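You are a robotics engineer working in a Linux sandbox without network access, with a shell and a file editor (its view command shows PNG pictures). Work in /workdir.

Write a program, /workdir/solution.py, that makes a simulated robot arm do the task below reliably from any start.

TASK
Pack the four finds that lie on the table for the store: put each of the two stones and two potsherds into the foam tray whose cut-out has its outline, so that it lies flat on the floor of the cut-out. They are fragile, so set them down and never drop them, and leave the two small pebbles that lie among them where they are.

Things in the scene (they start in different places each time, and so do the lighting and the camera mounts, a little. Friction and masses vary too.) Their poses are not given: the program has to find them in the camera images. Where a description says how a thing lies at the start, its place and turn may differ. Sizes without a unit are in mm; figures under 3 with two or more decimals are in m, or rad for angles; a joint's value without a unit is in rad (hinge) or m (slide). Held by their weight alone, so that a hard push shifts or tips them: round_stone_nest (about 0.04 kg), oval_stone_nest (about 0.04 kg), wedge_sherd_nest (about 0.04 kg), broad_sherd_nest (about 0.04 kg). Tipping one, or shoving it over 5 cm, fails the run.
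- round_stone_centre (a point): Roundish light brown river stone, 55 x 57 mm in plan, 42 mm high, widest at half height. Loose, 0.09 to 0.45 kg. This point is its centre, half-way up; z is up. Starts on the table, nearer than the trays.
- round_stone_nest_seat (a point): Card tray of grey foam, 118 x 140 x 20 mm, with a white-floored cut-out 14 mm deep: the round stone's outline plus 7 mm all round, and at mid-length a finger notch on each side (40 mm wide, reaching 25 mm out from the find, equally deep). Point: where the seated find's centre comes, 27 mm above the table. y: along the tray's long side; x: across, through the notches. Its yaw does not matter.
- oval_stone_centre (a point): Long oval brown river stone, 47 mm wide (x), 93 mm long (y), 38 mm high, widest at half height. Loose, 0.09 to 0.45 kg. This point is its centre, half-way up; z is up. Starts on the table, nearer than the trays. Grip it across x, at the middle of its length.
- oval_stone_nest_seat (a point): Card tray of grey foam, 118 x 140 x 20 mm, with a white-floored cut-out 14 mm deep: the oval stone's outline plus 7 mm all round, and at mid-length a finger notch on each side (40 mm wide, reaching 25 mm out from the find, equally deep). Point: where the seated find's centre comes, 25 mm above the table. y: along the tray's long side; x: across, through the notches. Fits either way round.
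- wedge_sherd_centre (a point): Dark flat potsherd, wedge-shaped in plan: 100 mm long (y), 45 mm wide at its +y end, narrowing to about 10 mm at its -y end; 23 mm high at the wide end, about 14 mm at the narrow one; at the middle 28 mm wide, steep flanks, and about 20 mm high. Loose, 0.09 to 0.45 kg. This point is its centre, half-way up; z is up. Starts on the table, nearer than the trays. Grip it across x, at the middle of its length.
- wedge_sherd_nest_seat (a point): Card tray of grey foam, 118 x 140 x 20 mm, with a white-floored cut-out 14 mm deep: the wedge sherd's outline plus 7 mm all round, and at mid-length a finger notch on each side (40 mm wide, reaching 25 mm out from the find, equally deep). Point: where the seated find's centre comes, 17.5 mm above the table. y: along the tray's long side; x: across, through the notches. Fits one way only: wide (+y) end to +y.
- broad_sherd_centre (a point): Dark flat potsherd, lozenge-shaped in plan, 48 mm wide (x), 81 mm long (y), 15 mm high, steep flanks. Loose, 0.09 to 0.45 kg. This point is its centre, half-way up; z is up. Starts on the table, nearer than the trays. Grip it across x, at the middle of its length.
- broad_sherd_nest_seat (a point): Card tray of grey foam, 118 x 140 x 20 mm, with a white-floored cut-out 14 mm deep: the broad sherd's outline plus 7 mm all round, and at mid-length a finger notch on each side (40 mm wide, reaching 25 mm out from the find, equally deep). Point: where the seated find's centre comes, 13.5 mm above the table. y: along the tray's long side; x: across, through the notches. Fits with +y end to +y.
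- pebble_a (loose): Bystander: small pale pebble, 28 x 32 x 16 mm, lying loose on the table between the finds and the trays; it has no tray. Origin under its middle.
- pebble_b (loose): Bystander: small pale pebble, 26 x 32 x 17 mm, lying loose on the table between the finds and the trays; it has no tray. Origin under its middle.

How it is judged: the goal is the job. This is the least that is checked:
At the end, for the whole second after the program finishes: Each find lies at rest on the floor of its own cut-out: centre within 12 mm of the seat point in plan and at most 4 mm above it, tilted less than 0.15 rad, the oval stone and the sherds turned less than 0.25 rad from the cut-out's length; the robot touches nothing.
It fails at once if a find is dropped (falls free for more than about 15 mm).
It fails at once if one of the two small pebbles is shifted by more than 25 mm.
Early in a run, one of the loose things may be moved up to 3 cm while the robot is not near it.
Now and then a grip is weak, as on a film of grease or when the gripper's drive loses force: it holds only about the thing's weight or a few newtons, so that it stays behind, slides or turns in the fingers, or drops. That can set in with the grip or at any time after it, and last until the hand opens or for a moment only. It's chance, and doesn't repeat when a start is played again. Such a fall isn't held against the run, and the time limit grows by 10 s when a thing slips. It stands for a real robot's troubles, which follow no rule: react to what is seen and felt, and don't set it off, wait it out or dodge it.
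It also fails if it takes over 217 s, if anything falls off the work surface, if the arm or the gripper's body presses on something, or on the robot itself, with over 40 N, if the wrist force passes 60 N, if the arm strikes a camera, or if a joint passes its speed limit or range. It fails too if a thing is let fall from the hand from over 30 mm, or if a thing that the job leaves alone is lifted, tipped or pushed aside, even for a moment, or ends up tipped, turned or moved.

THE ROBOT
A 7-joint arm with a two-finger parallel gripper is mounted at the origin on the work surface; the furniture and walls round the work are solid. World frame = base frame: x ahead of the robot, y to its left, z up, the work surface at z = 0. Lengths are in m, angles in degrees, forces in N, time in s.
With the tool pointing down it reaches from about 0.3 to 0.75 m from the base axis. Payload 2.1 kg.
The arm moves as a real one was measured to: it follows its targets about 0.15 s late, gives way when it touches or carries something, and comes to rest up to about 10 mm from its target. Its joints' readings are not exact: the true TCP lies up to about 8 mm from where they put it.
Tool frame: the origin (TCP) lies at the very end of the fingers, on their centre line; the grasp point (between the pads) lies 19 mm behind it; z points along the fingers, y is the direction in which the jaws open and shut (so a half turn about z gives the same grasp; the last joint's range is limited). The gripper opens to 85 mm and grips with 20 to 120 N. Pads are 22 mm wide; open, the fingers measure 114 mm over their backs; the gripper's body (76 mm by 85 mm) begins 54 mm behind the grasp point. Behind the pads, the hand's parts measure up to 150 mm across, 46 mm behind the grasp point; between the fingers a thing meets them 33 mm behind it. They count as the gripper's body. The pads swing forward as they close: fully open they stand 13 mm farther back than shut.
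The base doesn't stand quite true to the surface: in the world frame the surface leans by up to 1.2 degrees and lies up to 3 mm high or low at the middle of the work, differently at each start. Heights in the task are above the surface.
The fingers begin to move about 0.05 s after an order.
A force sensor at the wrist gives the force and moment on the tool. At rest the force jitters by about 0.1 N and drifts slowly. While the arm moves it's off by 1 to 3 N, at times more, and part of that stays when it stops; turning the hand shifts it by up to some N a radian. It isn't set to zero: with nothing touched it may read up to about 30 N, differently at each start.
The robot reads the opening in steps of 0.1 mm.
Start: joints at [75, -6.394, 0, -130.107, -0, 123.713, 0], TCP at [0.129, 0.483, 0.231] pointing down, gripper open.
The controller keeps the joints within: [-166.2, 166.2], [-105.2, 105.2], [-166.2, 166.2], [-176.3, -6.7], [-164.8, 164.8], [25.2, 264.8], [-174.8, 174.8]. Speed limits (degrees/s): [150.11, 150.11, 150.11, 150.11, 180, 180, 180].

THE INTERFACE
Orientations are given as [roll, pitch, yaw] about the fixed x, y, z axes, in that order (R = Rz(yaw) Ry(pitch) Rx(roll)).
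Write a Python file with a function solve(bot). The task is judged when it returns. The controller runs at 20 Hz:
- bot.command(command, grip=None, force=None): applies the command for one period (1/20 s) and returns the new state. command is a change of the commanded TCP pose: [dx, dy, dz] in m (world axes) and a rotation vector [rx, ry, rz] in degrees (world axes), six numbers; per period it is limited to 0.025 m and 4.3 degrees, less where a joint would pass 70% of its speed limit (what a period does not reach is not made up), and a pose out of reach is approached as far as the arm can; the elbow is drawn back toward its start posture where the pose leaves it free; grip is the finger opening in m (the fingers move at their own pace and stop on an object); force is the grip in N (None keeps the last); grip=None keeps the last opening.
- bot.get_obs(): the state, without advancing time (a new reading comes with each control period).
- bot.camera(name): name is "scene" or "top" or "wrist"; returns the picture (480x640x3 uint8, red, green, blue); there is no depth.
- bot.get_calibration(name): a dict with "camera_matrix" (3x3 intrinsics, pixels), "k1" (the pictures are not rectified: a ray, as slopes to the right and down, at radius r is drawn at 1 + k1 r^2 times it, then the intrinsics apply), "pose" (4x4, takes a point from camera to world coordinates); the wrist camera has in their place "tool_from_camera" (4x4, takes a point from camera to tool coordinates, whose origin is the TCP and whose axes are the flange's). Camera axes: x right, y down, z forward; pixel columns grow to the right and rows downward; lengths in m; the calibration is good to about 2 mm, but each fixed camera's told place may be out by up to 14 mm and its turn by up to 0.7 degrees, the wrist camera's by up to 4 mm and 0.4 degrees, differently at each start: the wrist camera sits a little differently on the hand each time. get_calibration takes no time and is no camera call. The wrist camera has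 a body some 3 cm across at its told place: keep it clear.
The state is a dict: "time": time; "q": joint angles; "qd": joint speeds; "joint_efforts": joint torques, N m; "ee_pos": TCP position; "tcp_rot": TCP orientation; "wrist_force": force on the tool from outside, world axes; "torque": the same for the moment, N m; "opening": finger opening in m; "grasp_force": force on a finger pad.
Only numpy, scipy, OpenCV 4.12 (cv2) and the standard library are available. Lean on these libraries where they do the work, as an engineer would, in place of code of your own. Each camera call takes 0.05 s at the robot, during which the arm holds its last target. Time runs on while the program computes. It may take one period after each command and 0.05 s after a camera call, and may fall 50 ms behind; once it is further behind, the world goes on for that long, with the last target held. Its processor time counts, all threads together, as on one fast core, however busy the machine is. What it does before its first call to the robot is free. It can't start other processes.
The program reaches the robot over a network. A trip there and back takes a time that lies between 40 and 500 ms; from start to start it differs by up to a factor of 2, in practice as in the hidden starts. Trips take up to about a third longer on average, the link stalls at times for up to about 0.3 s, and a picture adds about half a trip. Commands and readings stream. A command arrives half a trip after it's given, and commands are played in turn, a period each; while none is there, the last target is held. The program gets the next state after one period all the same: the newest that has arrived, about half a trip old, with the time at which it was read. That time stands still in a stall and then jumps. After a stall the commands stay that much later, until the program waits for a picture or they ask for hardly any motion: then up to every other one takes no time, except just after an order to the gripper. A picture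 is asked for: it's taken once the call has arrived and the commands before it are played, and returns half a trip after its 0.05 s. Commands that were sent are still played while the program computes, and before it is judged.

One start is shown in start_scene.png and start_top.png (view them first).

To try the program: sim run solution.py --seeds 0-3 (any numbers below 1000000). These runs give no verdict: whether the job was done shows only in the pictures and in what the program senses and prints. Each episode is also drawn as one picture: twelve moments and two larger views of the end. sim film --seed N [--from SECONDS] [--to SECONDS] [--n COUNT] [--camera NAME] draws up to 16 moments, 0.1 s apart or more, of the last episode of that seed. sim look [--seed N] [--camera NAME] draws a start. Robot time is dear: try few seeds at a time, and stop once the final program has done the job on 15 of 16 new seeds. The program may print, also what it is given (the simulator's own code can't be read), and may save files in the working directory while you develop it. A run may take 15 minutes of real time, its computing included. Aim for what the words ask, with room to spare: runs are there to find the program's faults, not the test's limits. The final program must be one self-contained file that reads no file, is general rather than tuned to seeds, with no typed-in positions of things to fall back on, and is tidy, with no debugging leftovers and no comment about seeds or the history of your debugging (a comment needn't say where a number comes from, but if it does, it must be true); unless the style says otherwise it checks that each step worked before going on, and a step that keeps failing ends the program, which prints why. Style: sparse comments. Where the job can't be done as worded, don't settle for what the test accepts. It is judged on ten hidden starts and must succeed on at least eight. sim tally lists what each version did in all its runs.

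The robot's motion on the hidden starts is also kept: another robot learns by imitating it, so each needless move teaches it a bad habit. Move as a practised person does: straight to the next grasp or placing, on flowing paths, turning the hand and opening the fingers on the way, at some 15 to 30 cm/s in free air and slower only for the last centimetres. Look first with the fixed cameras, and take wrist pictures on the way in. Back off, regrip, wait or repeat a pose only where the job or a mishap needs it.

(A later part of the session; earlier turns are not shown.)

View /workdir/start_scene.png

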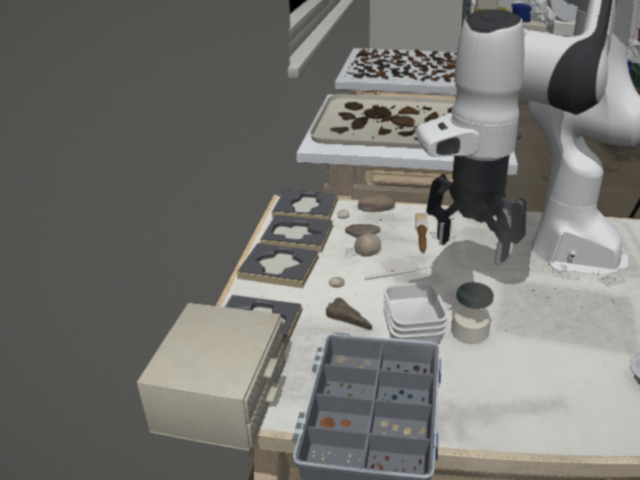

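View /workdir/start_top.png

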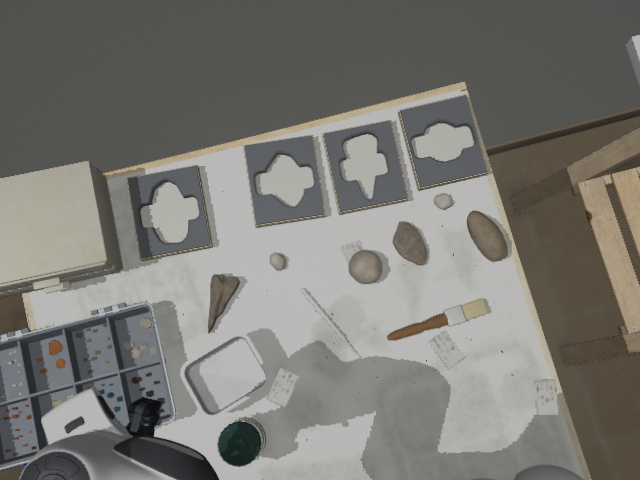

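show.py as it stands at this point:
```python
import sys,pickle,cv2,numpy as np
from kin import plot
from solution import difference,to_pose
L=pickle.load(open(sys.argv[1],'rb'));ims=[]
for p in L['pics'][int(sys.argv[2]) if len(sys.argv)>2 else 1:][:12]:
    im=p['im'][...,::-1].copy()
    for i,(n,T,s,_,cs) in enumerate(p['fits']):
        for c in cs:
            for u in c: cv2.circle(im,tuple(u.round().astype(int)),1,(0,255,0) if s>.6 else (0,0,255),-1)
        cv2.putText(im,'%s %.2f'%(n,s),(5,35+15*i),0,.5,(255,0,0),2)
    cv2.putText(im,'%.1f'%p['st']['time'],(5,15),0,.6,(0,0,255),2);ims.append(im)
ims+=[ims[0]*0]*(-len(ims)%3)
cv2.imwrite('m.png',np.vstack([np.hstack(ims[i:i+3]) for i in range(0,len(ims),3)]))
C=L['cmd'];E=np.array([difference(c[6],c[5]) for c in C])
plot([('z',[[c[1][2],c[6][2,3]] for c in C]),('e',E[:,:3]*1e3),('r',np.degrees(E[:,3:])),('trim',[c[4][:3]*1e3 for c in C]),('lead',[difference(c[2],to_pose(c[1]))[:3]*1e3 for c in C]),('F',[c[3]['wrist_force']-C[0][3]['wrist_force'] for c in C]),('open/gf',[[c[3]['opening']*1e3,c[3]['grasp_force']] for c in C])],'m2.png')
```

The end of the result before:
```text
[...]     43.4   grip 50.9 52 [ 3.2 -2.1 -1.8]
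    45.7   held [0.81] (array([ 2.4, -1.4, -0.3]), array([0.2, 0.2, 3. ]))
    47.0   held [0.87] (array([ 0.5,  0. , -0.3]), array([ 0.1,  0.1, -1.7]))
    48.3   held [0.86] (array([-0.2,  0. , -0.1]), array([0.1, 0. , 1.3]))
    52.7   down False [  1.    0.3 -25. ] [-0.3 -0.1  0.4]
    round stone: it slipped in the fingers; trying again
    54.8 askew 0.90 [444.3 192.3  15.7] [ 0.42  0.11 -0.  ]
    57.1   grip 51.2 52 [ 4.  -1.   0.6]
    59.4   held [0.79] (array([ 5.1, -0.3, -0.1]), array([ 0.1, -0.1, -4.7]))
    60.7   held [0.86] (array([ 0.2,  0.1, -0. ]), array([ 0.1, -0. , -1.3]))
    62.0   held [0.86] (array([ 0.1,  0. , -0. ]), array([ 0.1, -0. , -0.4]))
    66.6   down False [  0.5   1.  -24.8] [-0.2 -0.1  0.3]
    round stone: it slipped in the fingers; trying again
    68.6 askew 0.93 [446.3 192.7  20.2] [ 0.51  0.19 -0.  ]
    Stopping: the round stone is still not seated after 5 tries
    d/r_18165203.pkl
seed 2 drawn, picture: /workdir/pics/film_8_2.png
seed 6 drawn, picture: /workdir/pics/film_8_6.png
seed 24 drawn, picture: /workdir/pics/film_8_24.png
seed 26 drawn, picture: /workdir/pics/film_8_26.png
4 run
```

```bash
cd /workdir; python3 show.py d/r_18165203.pkl; cp m.png a.png; python3 show.py d/r_18104806.pkl 3; cp m.png b.png;  python3 show.py d/r_18086426.pkl 1
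```

View /workdir/a.png

View /workdir/b.png

View /workdir/m2.png

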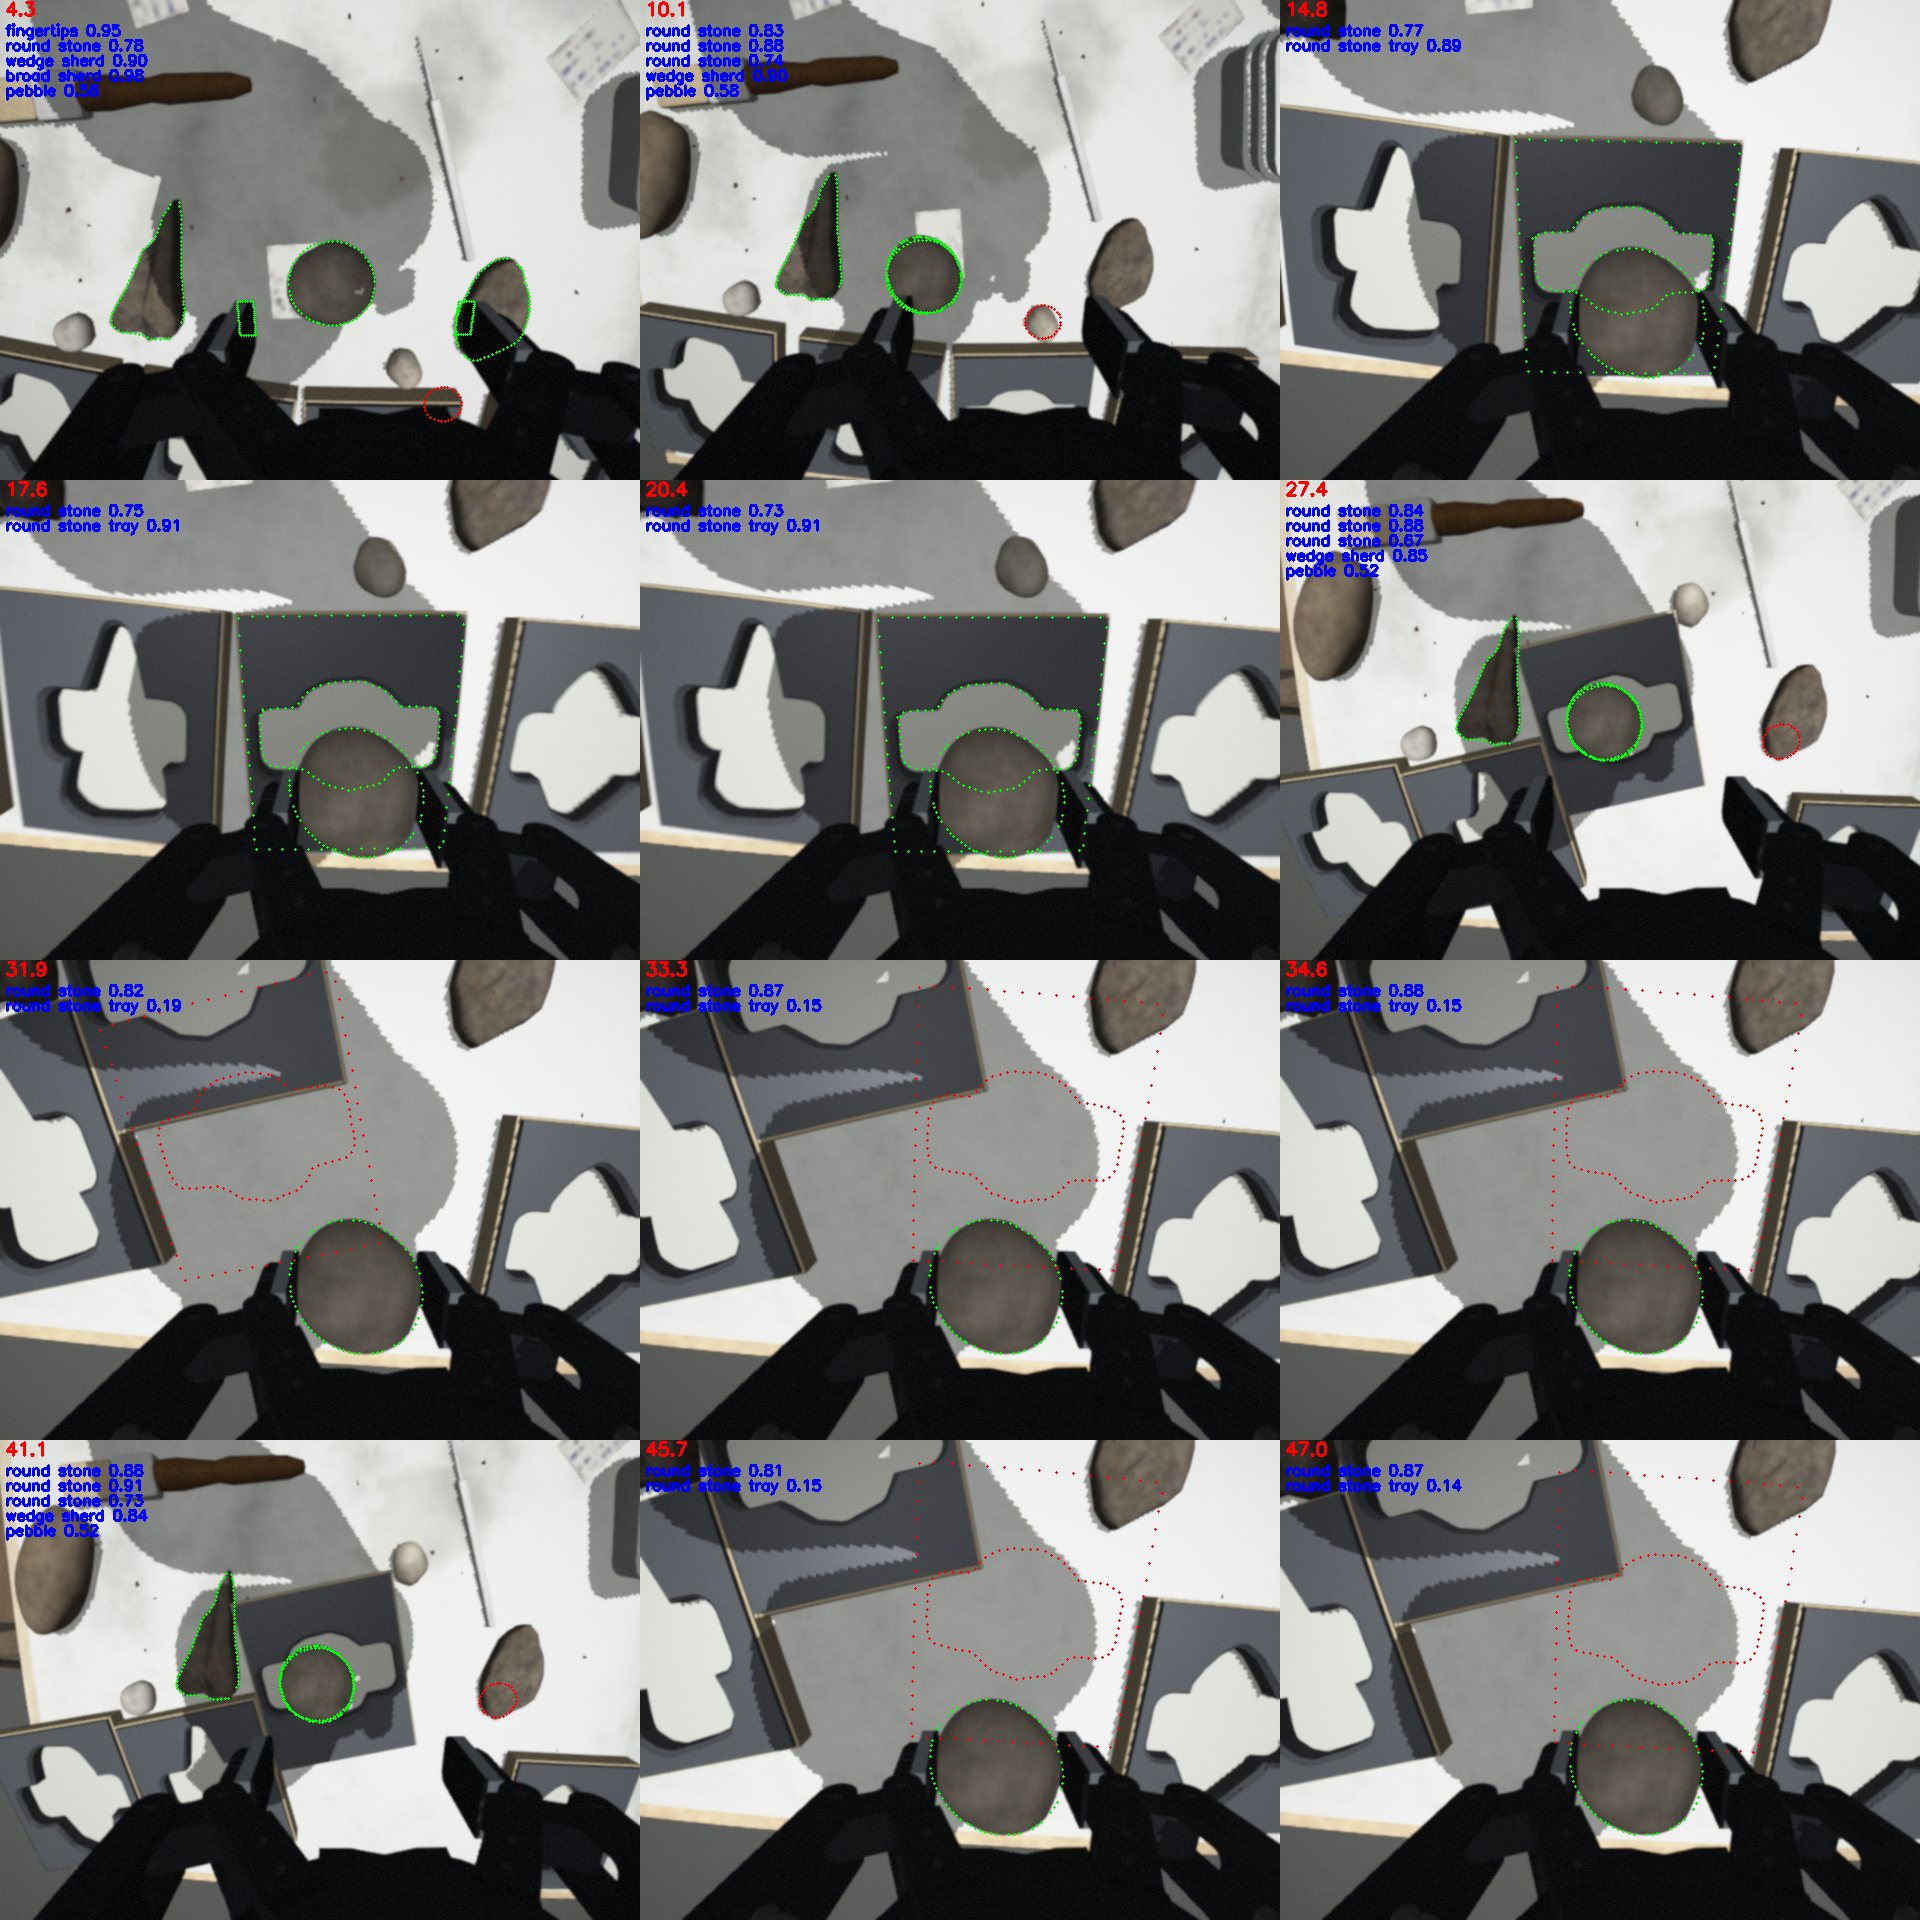

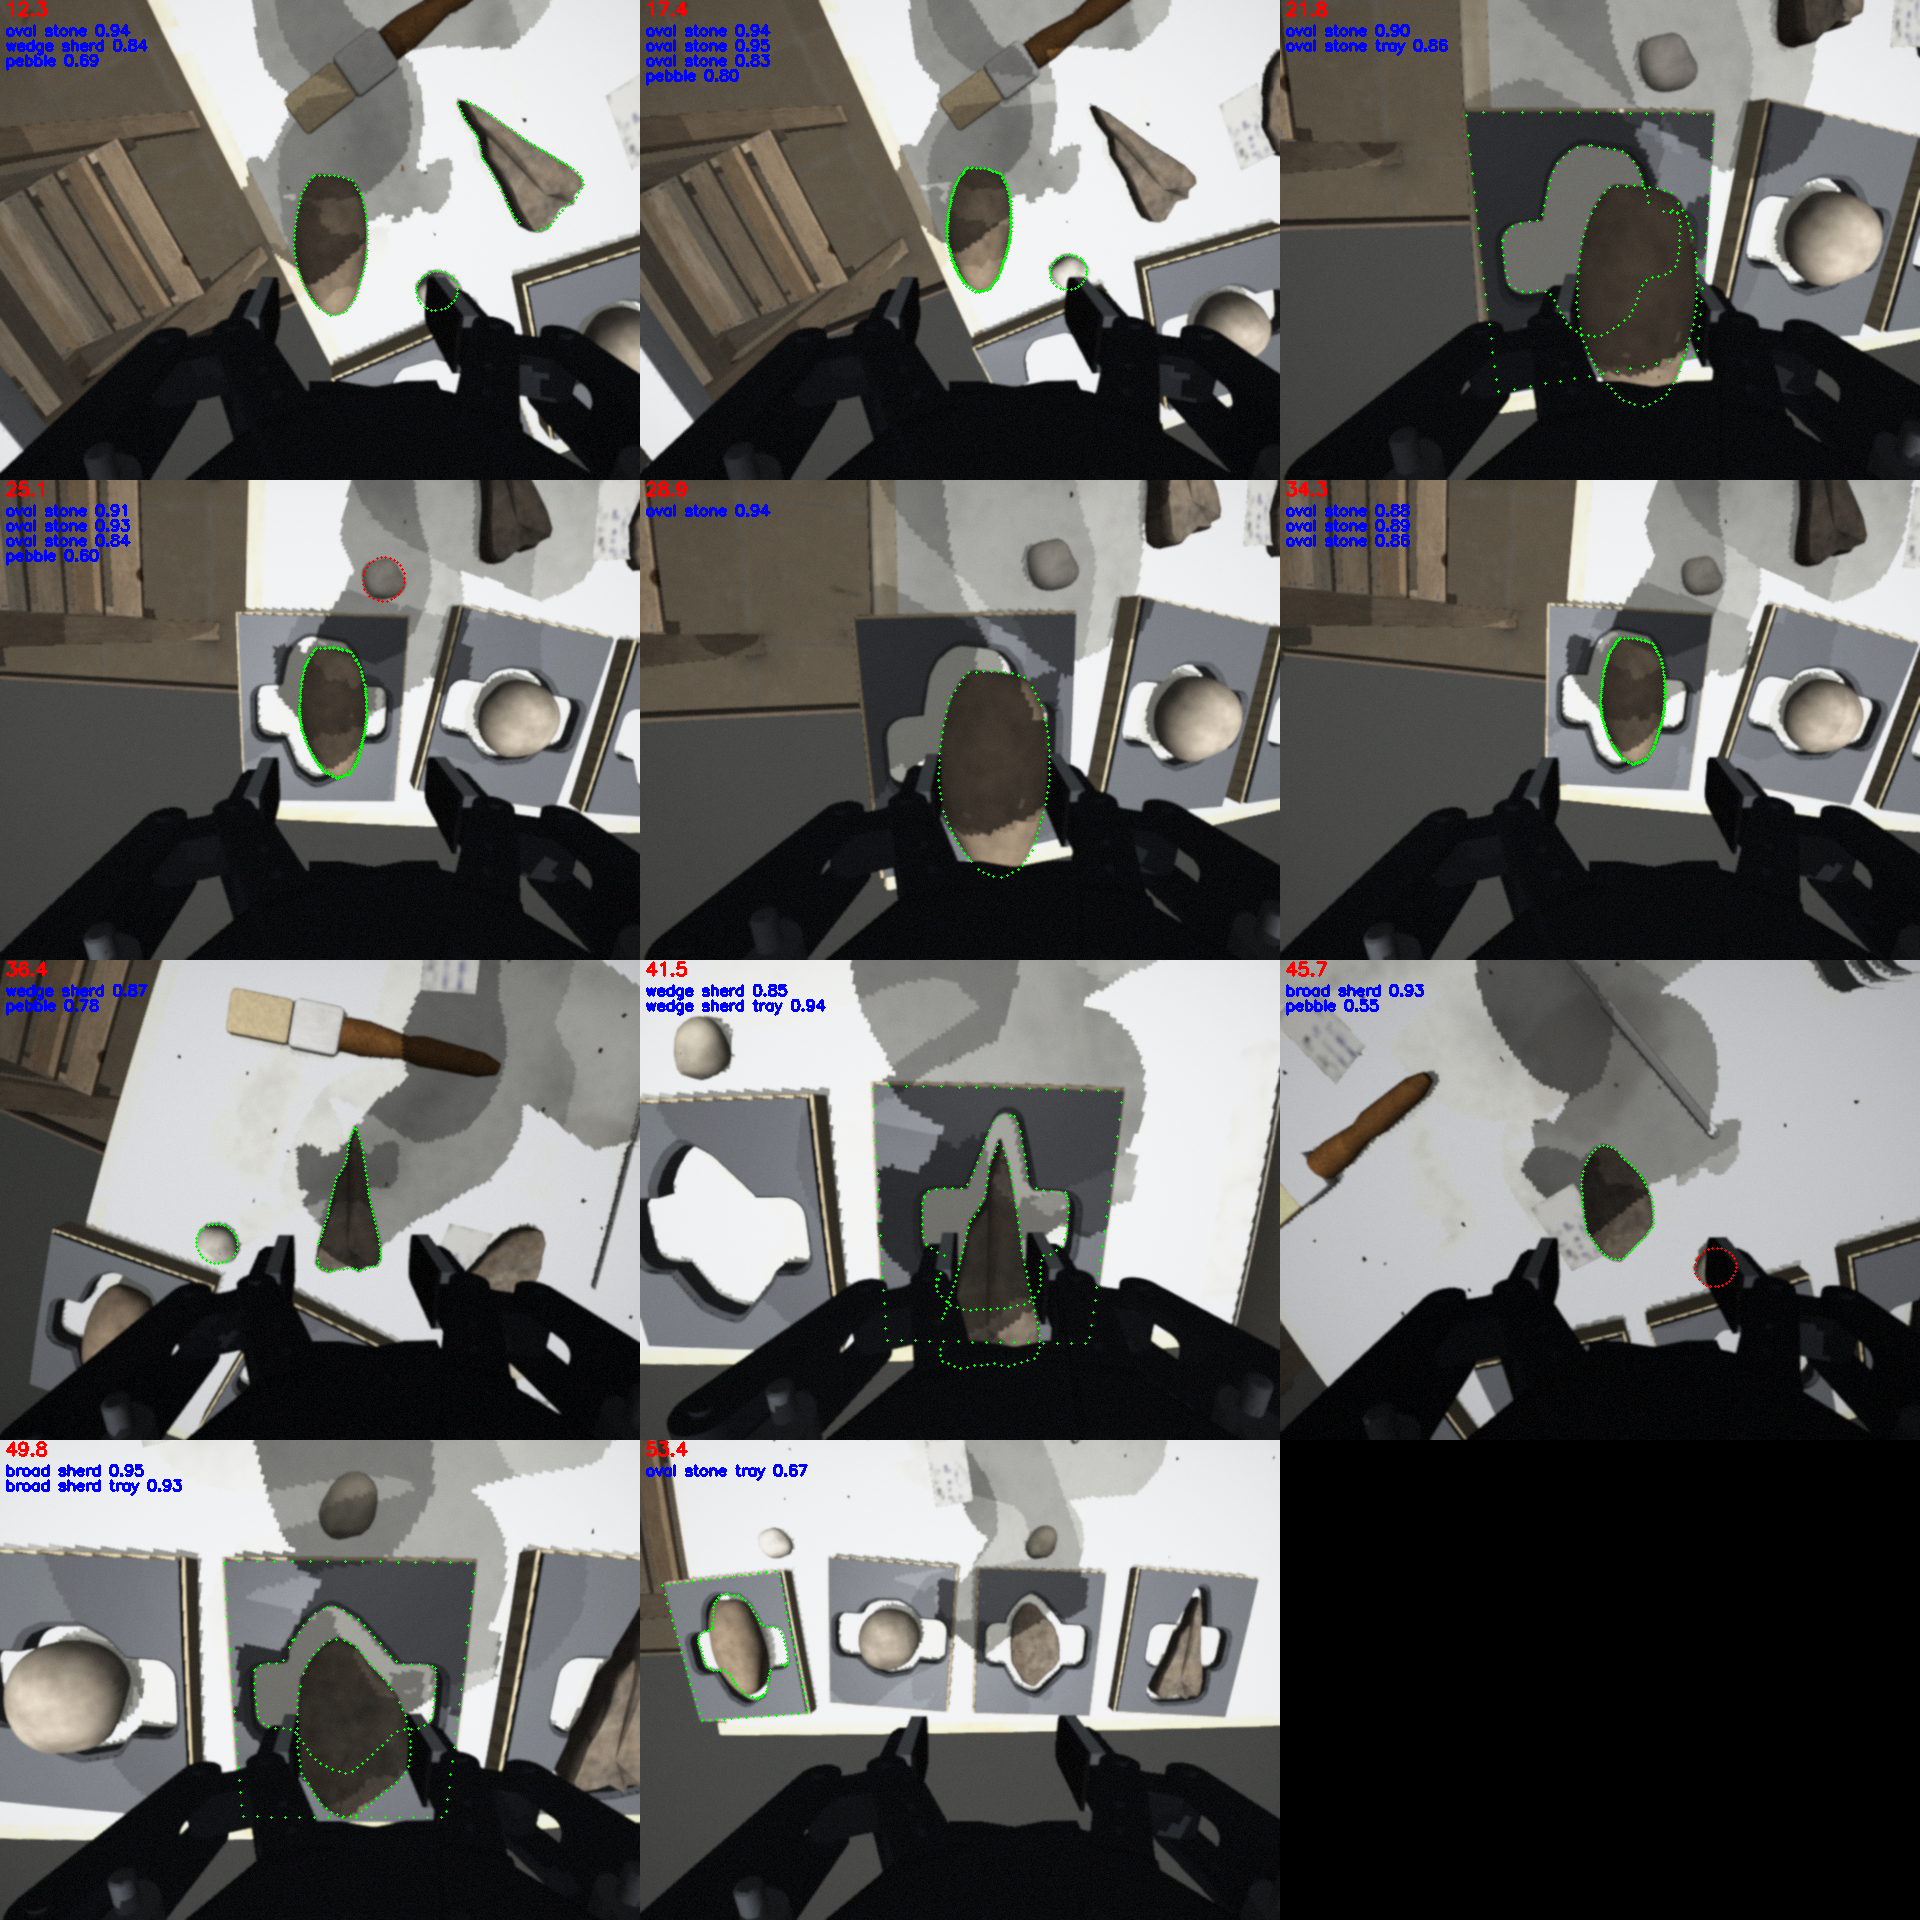

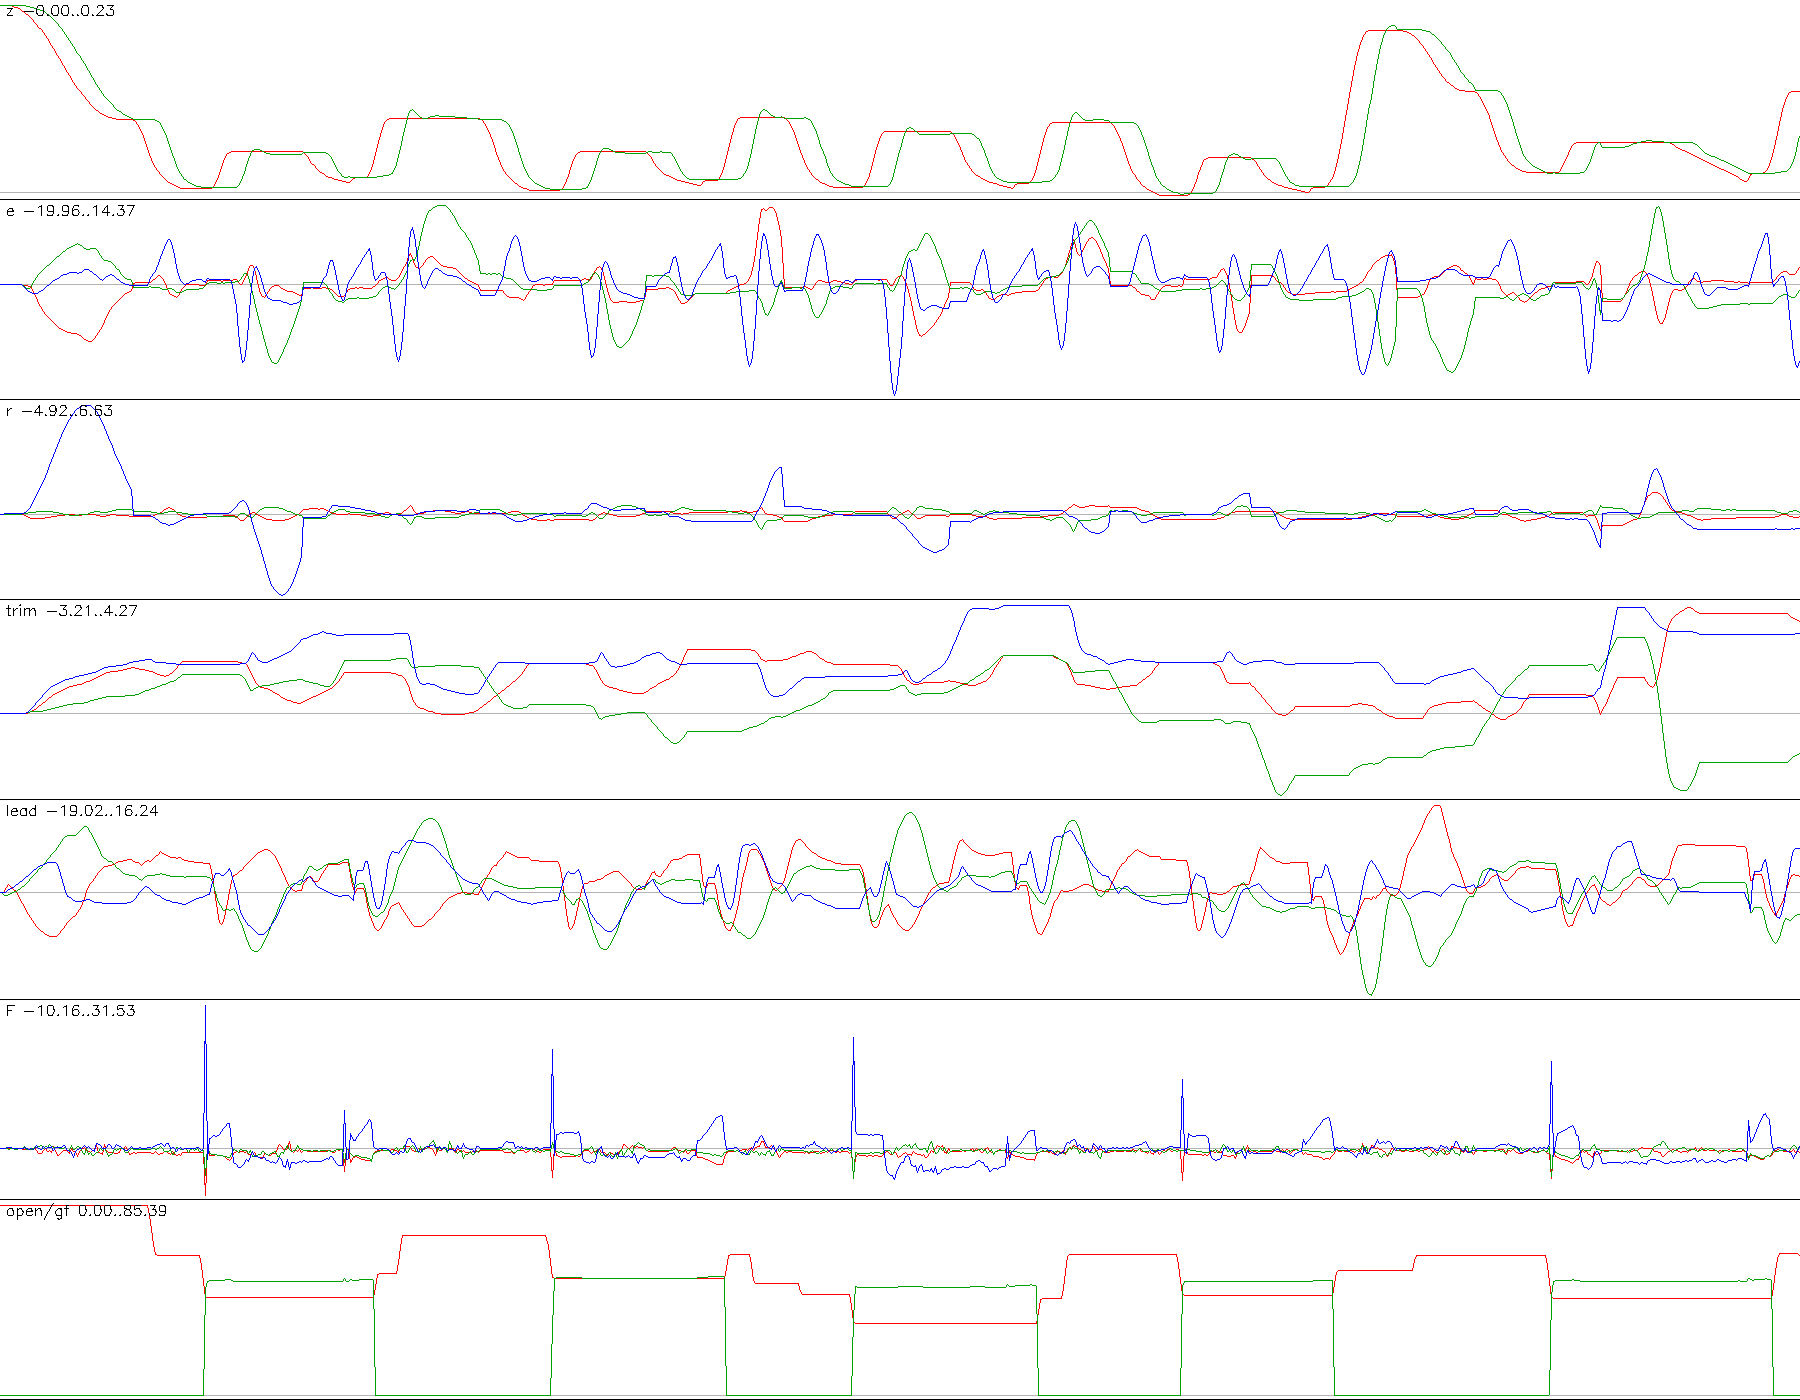

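```bash
cd /workdir; sim film --seed 6 --from 5.4 --to 11.4 --n 16 --camera wrist; sim film --seed 24 --from 22 --to 24 --n 12 --camera wrist
```

```text
picture: /workdir/pics/part_0_6.png
picture: /workdir/pics/part_1_24.png
```

View /workdir/pics/part_0_6.png

View /workdir/pics/part_1_24.png

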